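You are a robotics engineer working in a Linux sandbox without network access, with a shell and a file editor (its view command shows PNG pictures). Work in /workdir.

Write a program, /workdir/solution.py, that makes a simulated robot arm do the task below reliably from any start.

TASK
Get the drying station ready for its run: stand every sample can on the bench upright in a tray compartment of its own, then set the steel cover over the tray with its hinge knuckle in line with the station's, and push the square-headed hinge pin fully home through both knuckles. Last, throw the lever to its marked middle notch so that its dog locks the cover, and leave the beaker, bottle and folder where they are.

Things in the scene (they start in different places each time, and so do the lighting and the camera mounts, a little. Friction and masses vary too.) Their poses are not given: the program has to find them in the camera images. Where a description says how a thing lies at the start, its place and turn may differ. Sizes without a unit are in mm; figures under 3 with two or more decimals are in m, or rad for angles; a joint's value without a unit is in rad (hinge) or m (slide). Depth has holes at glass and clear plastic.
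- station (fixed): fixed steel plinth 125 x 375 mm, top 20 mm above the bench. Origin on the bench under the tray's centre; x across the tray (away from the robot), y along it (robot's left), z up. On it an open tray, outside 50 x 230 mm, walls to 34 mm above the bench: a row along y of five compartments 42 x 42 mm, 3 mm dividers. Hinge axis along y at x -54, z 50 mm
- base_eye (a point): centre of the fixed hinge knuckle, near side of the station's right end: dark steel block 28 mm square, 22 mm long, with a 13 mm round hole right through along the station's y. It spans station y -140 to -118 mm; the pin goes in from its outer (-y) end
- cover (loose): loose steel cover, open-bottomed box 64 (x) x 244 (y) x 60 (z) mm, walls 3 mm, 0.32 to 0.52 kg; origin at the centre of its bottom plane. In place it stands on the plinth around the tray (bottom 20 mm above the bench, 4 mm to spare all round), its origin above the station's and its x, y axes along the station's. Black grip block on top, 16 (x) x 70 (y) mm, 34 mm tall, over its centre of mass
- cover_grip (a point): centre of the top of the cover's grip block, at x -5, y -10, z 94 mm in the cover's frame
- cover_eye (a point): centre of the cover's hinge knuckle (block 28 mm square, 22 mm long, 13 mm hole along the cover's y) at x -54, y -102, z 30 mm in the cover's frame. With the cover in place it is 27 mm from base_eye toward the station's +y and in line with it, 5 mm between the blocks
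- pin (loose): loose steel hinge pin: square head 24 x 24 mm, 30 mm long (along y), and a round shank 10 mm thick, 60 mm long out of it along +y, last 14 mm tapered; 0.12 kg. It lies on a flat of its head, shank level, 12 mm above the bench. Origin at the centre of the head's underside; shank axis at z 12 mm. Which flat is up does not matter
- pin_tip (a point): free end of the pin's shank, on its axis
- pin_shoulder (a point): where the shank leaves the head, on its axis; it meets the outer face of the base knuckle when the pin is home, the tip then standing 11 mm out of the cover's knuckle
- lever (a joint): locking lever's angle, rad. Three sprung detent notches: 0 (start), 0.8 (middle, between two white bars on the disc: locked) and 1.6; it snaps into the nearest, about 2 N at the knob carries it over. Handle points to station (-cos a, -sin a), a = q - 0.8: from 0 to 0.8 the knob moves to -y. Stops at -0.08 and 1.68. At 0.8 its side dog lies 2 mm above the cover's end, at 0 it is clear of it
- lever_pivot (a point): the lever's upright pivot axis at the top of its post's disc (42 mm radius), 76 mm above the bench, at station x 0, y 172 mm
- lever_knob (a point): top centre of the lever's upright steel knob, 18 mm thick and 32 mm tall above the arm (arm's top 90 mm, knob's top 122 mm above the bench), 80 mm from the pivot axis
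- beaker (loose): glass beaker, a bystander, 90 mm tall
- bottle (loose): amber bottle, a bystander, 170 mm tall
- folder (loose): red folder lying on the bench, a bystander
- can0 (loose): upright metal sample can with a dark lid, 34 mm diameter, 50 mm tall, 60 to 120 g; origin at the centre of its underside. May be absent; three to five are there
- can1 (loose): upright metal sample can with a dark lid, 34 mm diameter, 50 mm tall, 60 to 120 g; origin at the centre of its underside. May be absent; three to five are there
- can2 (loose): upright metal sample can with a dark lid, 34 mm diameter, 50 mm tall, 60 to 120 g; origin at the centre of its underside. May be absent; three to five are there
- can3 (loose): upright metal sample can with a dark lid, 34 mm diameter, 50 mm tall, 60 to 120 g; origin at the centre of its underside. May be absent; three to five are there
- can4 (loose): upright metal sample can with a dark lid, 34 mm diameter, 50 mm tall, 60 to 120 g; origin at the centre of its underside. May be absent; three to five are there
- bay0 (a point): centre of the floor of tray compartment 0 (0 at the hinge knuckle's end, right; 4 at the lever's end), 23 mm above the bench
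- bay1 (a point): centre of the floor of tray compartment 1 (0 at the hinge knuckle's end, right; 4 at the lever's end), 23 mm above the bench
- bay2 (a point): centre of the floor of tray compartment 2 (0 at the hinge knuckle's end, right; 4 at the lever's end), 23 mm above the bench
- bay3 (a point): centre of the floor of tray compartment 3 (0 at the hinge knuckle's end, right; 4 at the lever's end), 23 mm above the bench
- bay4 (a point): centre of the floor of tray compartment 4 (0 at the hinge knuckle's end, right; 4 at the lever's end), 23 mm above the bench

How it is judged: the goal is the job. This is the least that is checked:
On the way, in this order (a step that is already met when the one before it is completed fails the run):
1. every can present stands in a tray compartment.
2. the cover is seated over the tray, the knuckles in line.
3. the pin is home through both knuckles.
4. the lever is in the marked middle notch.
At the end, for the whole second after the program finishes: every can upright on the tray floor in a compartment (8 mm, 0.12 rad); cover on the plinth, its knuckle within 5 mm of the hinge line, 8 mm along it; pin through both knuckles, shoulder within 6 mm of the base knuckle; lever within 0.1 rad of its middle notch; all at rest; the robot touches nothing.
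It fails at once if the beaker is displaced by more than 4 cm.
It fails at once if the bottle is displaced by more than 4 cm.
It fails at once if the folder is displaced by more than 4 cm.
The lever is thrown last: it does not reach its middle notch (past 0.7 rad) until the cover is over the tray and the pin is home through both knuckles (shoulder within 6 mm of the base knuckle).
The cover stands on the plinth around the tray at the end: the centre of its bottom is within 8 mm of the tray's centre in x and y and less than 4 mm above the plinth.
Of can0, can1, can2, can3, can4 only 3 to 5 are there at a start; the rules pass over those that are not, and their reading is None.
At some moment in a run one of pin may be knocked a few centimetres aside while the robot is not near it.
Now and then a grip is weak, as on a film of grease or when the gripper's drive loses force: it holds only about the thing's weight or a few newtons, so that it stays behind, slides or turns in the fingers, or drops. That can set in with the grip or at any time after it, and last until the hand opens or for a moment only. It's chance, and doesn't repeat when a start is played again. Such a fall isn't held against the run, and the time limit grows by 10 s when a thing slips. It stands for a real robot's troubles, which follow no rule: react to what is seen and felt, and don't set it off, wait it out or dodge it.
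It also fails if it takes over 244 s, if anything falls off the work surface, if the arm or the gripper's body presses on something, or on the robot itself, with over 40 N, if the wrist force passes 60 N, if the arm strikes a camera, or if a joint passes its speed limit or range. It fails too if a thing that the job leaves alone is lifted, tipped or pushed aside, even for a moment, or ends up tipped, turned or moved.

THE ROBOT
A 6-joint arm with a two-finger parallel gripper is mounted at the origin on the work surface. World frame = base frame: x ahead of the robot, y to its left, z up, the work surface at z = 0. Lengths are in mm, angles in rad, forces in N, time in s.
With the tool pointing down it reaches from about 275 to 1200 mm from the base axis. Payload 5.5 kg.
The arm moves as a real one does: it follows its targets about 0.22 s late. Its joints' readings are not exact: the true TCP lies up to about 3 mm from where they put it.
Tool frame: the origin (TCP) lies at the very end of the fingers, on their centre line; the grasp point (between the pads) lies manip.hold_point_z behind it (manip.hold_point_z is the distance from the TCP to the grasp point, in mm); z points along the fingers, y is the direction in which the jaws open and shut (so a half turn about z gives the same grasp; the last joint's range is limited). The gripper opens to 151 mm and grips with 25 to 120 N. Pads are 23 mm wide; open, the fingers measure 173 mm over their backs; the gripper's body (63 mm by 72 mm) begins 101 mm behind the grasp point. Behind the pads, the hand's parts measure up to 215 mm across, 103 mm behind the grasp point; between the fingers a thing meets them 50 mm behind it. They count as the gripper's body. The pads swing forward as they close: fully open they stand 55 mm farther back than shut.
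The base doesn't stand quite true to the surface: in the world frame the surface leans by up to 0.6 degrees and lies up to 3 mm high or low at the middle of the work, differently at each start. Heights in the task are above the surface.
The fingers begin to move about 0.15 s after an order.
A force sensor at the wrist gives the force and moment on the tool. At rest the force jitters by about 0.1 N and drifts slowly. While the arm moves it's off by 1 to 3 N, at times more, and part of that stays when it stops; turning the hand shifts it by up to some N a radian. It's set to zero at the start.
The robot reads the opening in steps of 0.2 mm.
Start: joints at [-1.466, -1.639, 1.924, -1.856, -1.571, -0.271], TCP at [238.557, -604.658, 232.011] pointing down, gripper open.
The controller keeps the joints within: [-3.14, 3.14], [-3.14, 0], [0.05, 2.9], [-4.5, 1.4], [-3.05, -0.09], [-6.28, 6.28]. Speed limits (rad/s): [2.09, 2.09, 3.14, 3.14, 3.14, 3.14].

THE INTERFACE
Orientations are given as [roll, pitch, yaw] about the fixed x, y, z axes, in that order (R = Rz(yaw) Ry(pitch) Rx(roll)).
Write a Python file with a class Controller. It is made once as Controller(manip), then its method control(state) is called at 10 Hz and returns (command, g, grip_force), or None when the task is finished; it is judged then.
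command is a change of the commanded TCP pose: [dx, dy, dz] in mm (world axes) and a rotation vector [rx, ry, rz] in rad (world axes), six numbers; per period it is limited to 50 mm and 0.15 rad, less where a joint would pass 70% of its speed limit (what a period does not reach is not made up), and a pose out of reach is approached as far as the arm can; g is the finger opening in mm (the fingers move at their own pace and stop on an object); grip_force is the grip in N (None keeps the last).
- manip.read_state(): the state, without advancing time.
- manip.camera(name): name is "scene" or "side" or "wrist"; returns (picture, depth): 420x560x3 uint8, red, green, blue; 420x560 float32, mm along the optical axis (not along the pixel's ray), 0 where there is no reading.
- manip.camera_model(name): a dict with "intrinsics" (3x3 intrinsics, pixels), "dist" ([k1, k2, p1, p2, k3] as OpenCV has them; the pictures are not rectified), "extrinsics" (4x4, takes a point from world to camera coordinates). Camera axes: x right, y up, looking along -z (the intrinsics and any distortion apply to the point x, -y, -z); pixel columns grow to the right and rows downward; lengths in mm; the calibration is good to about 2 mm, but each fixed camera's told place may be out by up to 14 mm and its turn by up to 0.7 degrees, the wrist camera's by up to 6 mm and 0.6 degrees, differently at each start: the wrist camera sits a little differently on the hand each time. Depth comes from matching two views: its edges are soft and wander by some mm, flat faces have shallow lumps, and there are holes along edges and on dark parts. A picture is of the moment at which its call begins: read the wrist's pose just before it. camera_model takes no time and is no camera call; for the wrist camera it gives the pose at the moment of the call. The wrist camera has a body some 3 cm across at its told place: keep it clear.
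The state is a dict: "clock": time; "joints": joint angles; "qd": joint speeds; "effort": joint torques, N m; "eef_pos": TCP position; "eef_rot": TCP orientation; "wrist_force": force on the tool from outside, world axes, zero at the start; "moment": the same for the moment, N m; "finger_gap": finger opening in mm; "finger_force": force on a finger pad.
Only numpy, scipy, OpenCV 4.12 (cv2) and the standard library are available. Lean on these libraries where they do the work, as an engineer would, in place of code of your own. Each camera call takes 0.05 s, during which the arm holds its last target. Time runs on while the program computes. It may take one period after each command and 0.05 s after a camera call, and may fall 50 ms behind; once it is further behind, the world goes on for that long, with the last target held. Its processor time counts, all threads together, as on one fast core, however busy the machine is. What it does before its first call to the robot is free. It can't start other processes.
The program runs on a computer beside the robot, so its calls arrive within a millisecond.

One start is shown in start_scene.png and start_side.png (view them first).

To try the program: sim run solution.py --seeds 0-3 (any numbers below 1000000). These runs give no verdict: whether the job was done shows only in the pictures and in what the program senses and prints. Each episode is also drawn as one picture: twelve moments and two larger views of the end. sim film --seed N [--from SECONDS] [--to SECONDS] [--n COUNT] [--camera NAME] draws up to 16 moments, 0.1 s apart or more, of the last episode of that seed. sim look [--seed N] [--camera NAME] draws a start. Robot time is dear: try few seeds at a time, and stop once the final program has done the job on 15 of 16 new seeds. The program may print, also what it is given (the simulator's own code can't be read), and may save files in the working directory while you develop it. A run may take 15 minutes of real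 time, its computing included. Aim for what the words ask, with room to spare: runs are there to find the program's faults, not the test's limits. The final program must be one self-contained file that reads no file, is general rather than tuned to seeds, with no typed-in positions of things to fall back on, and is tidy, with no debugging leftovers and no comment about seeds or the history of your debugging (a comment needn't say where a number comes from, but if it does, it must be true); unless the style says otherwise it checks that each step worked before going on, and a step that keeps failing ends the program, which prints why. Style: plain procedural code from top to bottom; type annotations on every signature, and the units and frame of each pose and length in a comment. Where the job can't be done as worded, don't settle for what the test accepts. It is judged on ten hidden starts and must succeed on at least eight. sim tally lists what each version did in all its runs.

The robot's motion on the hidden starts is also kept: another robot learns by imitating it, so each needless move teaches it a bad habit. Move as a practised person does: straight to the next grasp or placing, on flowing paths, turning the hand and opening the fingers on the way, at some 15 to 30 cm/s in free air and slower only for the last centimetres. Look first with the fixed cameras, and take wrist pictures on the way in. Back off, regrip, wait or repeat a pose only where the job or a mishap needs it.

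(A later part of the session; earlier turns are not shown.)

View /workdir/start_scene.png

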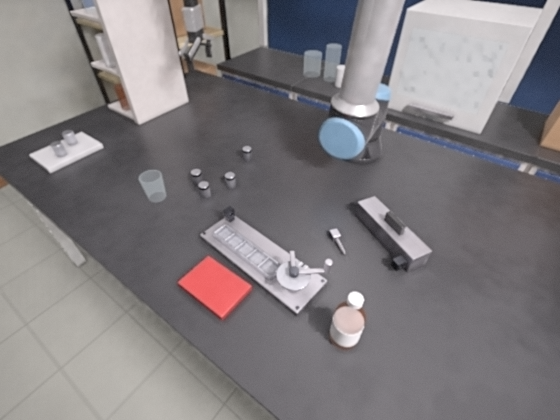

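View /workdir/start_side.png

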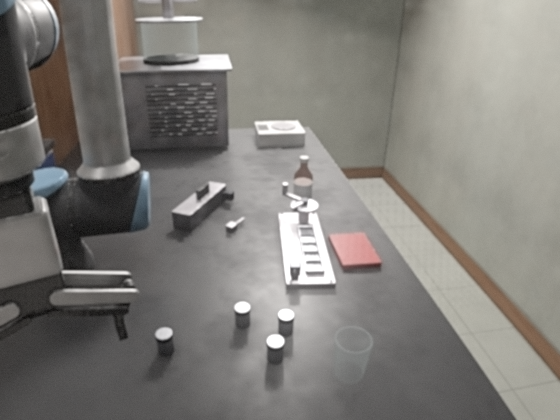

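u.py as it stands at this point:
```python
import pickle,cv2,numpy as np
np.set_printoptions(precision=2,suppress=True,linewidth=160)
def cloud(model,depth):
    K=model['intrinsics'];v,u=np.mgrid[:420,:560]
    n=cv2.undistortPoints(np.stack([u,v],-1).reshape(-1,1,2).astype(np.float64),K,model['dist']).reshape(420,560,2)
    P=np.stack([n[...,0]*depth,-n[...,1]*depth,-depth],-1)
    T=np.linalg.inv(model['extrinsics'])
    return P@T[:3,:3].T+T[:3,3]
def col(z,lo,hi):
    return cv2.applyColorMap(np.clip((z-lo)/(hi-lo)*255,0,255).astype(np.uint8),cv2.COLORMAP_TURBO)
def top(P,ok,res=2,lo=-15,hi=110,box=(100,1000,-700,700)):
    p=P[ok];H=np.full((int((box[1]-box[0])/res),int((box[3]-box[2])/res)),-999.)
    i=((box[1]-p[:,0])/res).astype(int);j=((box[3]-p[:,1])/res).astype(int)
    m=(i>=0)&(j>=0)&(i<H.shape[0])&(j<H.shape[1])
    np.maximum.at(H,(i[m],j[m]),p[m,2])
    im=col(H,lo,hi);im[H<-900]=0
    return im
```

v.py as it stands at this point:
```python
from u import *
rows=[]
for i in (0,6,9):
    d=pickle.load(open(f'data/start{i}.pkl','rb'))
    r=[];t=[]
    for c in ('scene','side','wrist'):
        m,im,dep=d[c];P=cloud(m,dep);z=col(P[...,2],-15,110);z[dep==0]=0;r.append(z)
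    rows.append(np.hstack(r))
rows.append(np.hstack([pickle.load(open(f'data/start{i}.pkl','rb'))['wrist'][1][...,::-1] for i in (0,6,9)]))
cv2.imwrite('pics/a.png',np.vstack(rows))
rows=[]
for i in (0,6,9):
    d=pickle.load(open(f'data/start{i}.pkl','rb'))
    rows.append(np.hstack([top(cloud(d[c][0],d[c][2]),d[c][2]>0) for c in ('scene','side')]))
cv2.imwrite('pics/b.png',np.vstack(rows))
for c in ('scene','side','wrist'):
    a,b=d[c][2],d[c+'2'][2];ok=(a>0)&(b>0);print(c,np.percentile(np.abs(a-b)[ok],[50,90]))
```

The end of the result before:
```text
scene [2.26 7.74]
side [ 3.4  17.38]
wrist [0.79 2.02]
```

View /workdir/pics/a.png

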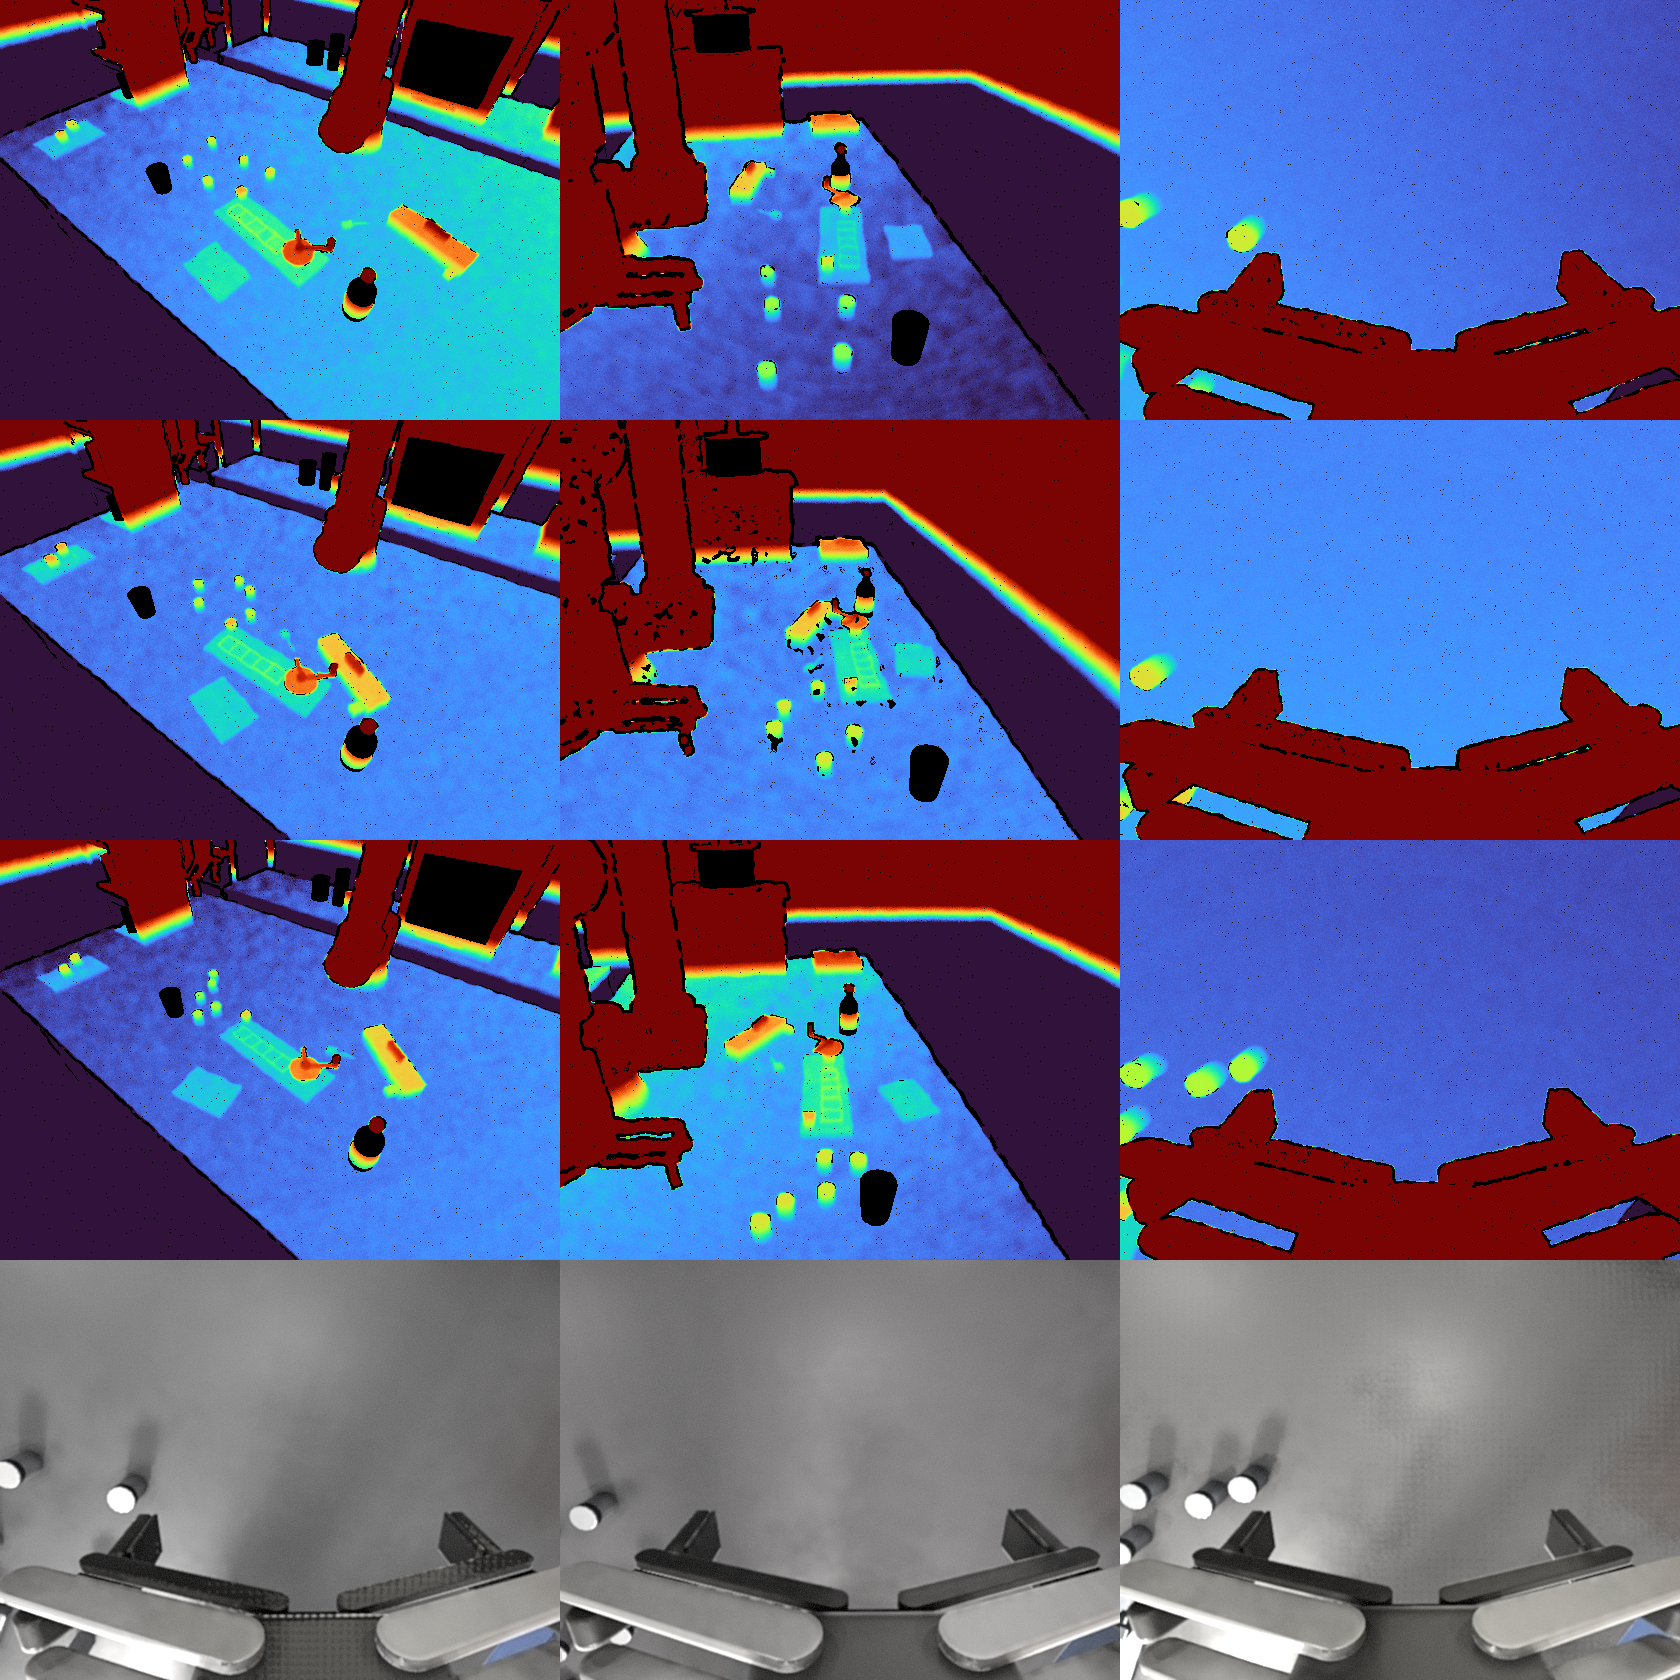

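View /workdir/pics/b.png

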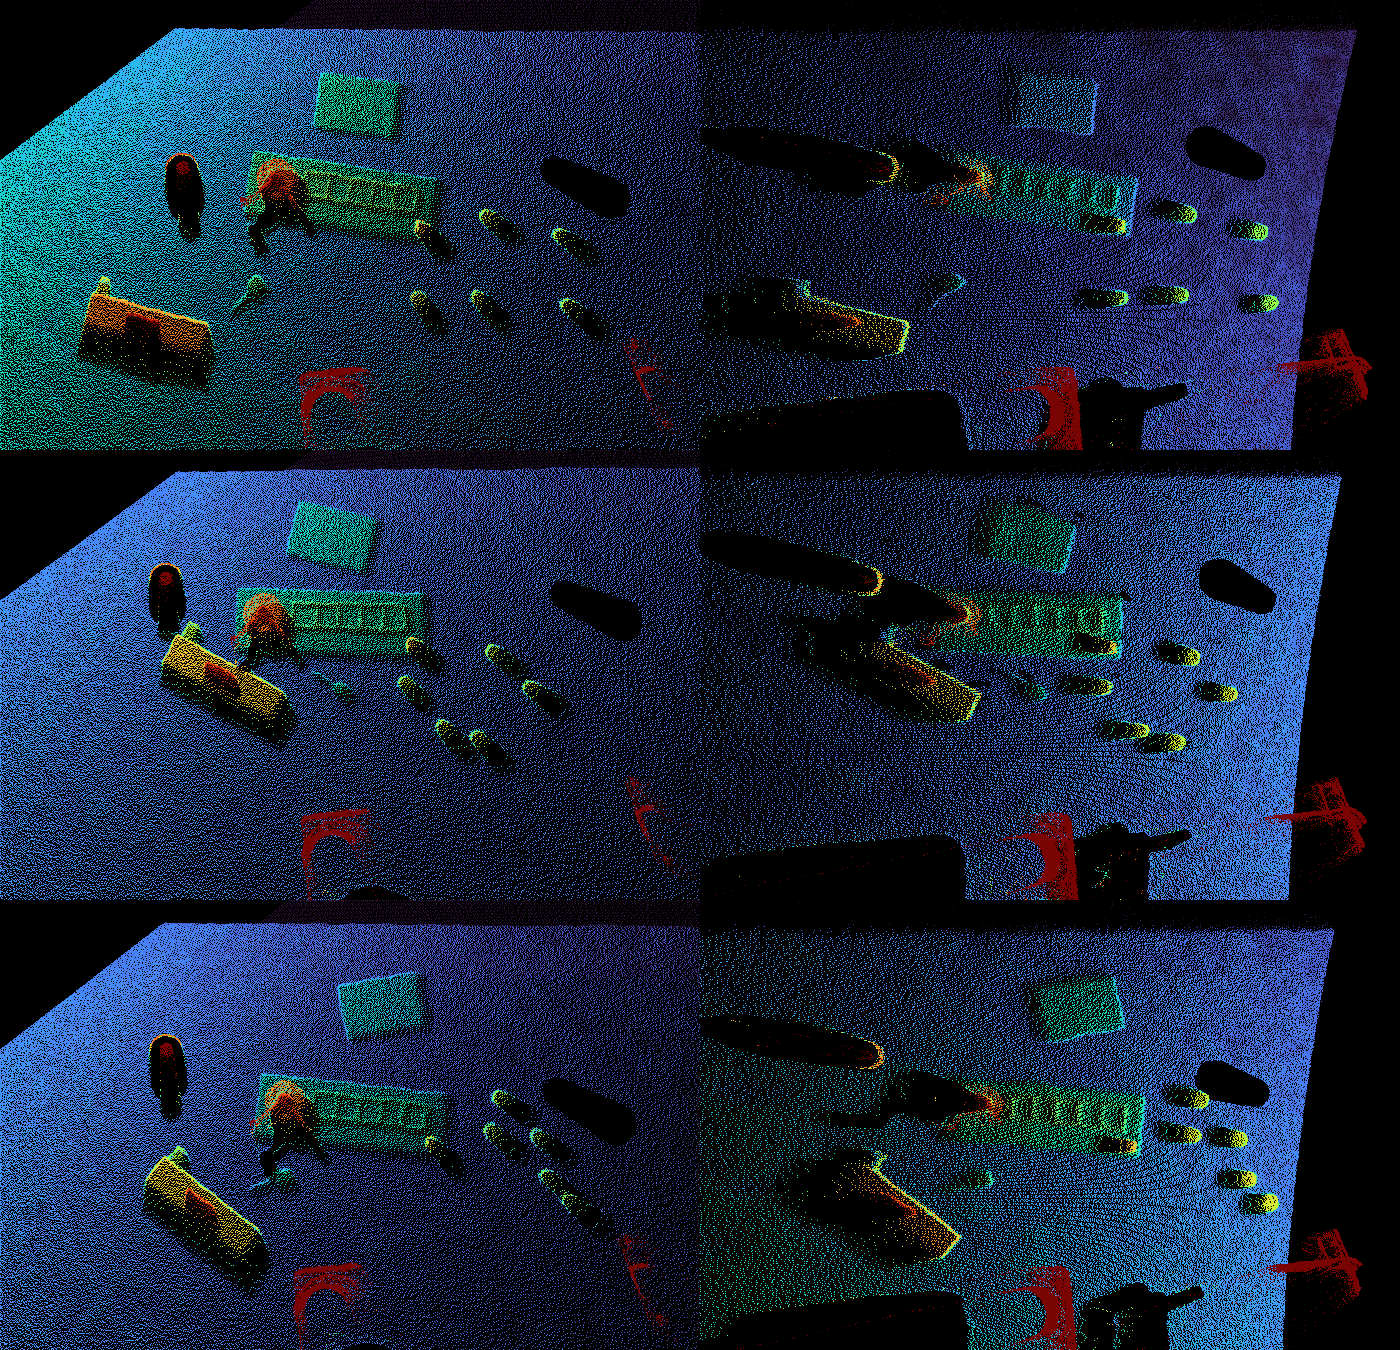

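```bash
cd /workdir; cat > tour.py <<'E'
import numpy as np, pickle
from scipy.spatial.transform import Rotation as Ro
def R(y): return Ro.from_euler('xyz',[np.pi,0,y])
class Controller:
    def __init__(s,m):
        s.m=m; s.g=s.job(); s.shots=[]; s.log=[]
    def control(s,st):
        s.st=st; s.log.append((st,getattr(s,'p',None),getattr(s,'y',None)))
        return next(s.g,None)
    def snap(s,tag):
        st=s.m.read_state(); mod=s.m.camera_model('wrist'); im,d=s.m.camera('wrist'); s.shots.append((tag,st,mod,im,d))
    def go(s,p,y,g,tag,mid=False):
        p=np.array(p,float);p0=s.p.copy();y0=s.y
        n=int(max(np.linalg.norm(p-p0)/18,abs(y-y0)/.085,8))
        for k in range(1,n+1):
            u=.5-.5*np.cos(np.pi*k/n); q=p0+(p-p0)*u; yy=y0+(y-y0)*u
            c=np.r_[q-s.p,0,0,yy-s.y]; s.p=q;s.y=yy
            yield c,g,40
            if mid and k==int(n*.7): s.snap(tag+'_mid')
        for k in range(8): yield np.zeros(6),g,40
        s.snap(tag)
    def job(s):
        s.p=s.st['eef_pos'].copy(); s.y=s.st['eef_rot'][2]
        s.snap('start')
        for g in (100,60,34,16,0):
            yield from s.go(s.p,s.y,g,f'gap{g}')
        h=np.pi/2
        yield from s.go([520,-280,130],-h,60,'cans',True)
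        yield from s.go([600,20,200],-h,60,'st200',True)
        yield from s.go([600,0,110],-h,34,'st110')
        yield from s.go([600,100,150],-h,34,'st150')
        yield from s.go([350,400,180],-h-.2,50,'cover',True)
        yield from s.go([350,400,120],-h-.2,50,'cover120')
        yield from s.go([430,170,130],-3*h,50,'pin')
        yield from s.go([430,170,60],-3*h,50,'pin60')
        yield from s.go([450,100,150],-3*h,50,'up')
        yield from s.go([600,-30,160],-3*h,24,'st_rev')
        yield from s.go([540,-200,100],-3*h,24,'knuckle')
        yield from s.go([560,150,170],-3*h,24,'lever')
        pickle.dump((s.shots,s.log),open('data/tour.pkl','wb'))
E
sim run tour.py --seeds 0-0; cat > v.py <<'E'
from u import *
sh,log=pickle.load(open('data/tour.pkl','rb'))
def sheet(L,f):
    t=[]
    for tag,st,m,im,d in L:
        z=col(cloud(m,d)[...,2],-10,130);z[d==0]=0
        im=cv2.putText(im[...,::-1].copy(),tag,(5,20),0,.7,(0,255,255),2)
        t.append(np.hstack([im,z]))
    while len(t)%2:t.append(t[0]*0)
    cv2.imwrite(f,np.vstack([np.hstack(t[i:i+2]) for i in range(0,len(t),2)]))
print([s[0] for s in sh])
sheet(sh[6:14],'pics/a.png');sheet(sh[14:],'pics/b.png')
cv2.imwrite('pics/c.png',np.vstack([np.hstack([s[3][...,::-1] for s in sh[i:i+3]]) for i in (0,3)]))
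for st,p,y in log[40:130:2]: print(round(st['clock'],2),st['eef_pos'],p,st['finger_gap'],st['finger_force'],st['wrist_force'])
E
python3 v.py; ls . pics
```

View /workdir/pics/a.png

View /workdir/pics/b.png

View /workdir/pics/c.png

```text
seed 0: ran (37.55 s)
  peaks (forces smoothed over 0.04 s; joint_speed as a share of its limit): {'wrist_N': 1.35, 'joint_speed': 0.35}
seed 0 drawn, picture: /workdir/pics/film_13_0.png
1 run
['start', 'gap100', 'gap60', 'gap34', 'gap16', 'gap0', 'cans_mid', 'cans', 'st200_mid', 'st200', 'st110', 'st150', 'cover_mid', 'cover', 'cover120', 'pin', 'pin60', 'up', 'st_rev', 'knuckle', 'lever']
4.15 [ 238.56 -604.66  232.01] [ 238.55 -604.65  232.  ] 33.984 0.0 [-0.06  0.12 -0.05]
4.35 [ 238.55 -604.65  232.  ] [ 238.55 -604.65  232.  ] 33.984 0.0 [ 0.06 -0.02 -0.  ]
4.55 [ 238.56 -604.66  232.01] [ 238.55 -604.65  232.  ] 33.984 0.0 [0.08 0.1  0.02]
4.75 [ 238.55 -604.66  232.01] [ 238.55 -604.65  232.  ] 33.984 0.0 [ 0.07 -0.04  0.04]
4.95 [ 238.57 -604.66  232.01] [ 238.55 -604.65  232.  ] 33.984 0.0 [ 0.09  0.1  -0.03]
5.2 [ 238.56 -604.66  232.01] [ 238.55 -604.65  232.  ] 27.648 0.0 [-0.01 -0.   -0.25]
5.4 [ 238.57 -604.65  232.  ] [ 238.55 -604.65  232.  ] 15.935999999999998 0.0 [ 0.    0.08 -0.11]
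5.6 [ 238.56 -604.66  232.01] [ 238.55 -604.65  232.  ] 15.935999999999998 0.0 [-0.02 -0.11 -0.17]
5.8 [ 238.55 -604.66  232.02] [ 238.55 -604.65  232.  ] 15.935999999999998 0.0 [ 0.02  0.05 -0.11]
6.0 [ 238.55 -604.66  231.99] [ 238.55 -604.65  232.  ] 15.935999999999998 0.0 [0.15 0.02 0.  ]
6.2 [ 238.56 -604.66  232.01] [ 238.55 -604.65  232.  ] 15.935999999999998 0.0 [0.06 0.07 0.02]
6.4 [ 238.56 -604.65  232.01] [ 238.55 -604.65  232.  ] 15.935999999999998 0.0 [ 0.01 -0.03 -0.07]
6.6 [ 238.55 -604.66  232.01] [ 238.55 -604.65  232.  ] 15.935999999999998 0.0 [ 0.06 -0.02 -0.03]
6.85 [ 238.56 -604.65  232.01] [ 238.55 -604.65  232.  ] 9.600000000000001 0.0 [ 0.13  0.   -0.01]
7.05 [ 238.56 -604.65  232.01] [ 238.55 -604.65  232.  ] 0.0 0.0 [ 0.08 -0.04 -0.01]
7.25 [ 238.56 -604.66  232.01] [ 238.55 -604.65  232.  ] -0.0 0.0 [-0.01  0.01 -0.1 ]
7.45 [ 238.56 -604.66  232.01] [ 238.55 -604.65  232.  ] 0.0 0.0 [0.11 0.01 0.03]
7.65 [ 238.55 -604.67  232.02] [ 238.55 -604.65  232.  ] 0.0 0.0 [ 0.07 -0.03 -0.02]
7.85 [ 238.56 -604.66  232.01] [ 238.55 -604.65  232.  ] 0.0 0.0 [ 0.03  0.01 -0.09]
8.05 [ 238.55 -604.66  232.02] [ 238.55 -604.65  232.  ] 0.0 0.0 [ 0.1   0.14 -0.1 ]
8.25 [ 238.56 -604.67  232.01] [ 238.55 -604.65  232.  ] -0.0 0.0 [0.07 0.   0.05]
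8.5 [ 239.13 -604.02  231.81] [ 243.35 -599.12  230.27] 6.336 0.0 [-0.16 -0.14  0.1 ]
8.7 [ 244.54 -597.86  229.86] [ 257.41 -582.9   225.17] 38.400000000000006 0.0 [-0.56 -0.9   0.47]
8.9 [ 258.12 -582.43  225.03] [ 279.77 -557.11  217.07] 59.903999999999996 0.0 [-0.44 -1.05 -0.06]
9.1 [ 279.87 -557.72  217.23] [ 308.91 -523.49  206.5 ] 59.903999999999996 0.0 [-0.97 -0.7   0.08]
9.3 [ 308.44 -525.26  207.  ] [ 342.85 -484.34  194.2 ] 59.903999999999996 0.0 [-0.58 -0.65 -0.47]
9.5 [ 341.83 -487.16  194.97] [ 379.28 -442.33  181.  ] 59.903999999999996 0.0 [-0.77 -0.07  0.44]
9.7 [ 377.73 -446.03  181.98] [ 415.7  -400.31  167.8 ] 59.903999999999996 0.0 [ 0.28  0.31 -0.18]
9.9 [ 413.64 -404.63  168.94] [ 449.64 -361.16  155.5 ] 59.903999999999996 0.0 [-0.72  0.72 -0.63]
10.15 [ 450.1  -361.9   155.58] [ 478.78 -327.54  144.94] 59.903999999999996 0.0 [ 0.01  0.94 -0.72]
10.35 [ 476.5  -331.25  145.95] [ 501.15 -301.75  136.83] 59.903999999999996 0.0 [ 0.37 -0.68 -0.7 ]
10.55 [ 498.35 -305.64  137.96] [ 515.2  -285.53  131.74] 59.903999999999996 0.0 [0.89 0.18 0.34]
10.75 [ 512.53 -288.87  132.74] [ 520. -280.  130.] 59.903999999999996 0.0 [ 0.41 -0.2   0.38]
10.95 [ 518.39 -281.89  130.58] [ 520. -280.  130.] 59.903999999999996 0.0 [ 0.62 -0.01 -0.21]
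11.15 [ 519.72 -280.34  130.11] [ 520. -280.  130.] 59.903999999999996 0.0 [ 0.01 -0.08 -0.27]
11.35 [ 519.95 -280.07  130.03] [ 520. -280.  130.] 59.903999999999996 0.0 [-0.06 -0.13 -0.17]
11.55 [ 520.   -280.02  130.01] [ 520. -280.  130.] 59.903999999999996 0.0 [ 0.08 -0.02 -0.11]
11.8 [ 520.32 -278.81  130.27] [ 522.7  -269.87  132.36] 59.903999999999996 0.0 [ 0.01 -0.61 -0.09]
12.0 [ 523.4  -267.52  132.88] [ 530.44 -240.85  139.13] 59.903999999999996 0.0 [ 0.16 -1.41 -0.7 ]
12.2 [ 531.04 -240.06  139.32] [ 542.17 -196.86  149.4 ] 59.903999999999996 0.0 [ 0.1  -1.42  0.63]
12.4 [ 542.67 -198.24  149.12] [ 556.31 -143.84  161.77] 59.903999999999996 0.0 [-0.89 -0.02 -0.97]
12.6 [ 556.62 -147.31  161.03] [570.95 -88.95 174.58] 59.903999999999996 0.0 [0.37 0.83 0.51]
12.85 [573.34 -84.29 175.82] [584.11 -39.6  186.09] 59.903999999999996 0.0 [-0.4  0.2  0.2]
13.05 [583.95 -43.37 185.31] [594.01  -2.47 194.76] 59.903999999999996 0.0 [ 0.32 -0.27  0.29]
13.25 [593.1   -8.12 193.54] [599.32  17.45 199.4 ] 59.903999999999996 0.0 [0.47 0.87 0.08]
.:
data
grab.py
pics
start_scene.png
start_side.png
tour.py
u.py
v.py

pics:
a.png
all_scene.png
all_side.png
b.png
c.png
film_13_0.png
```

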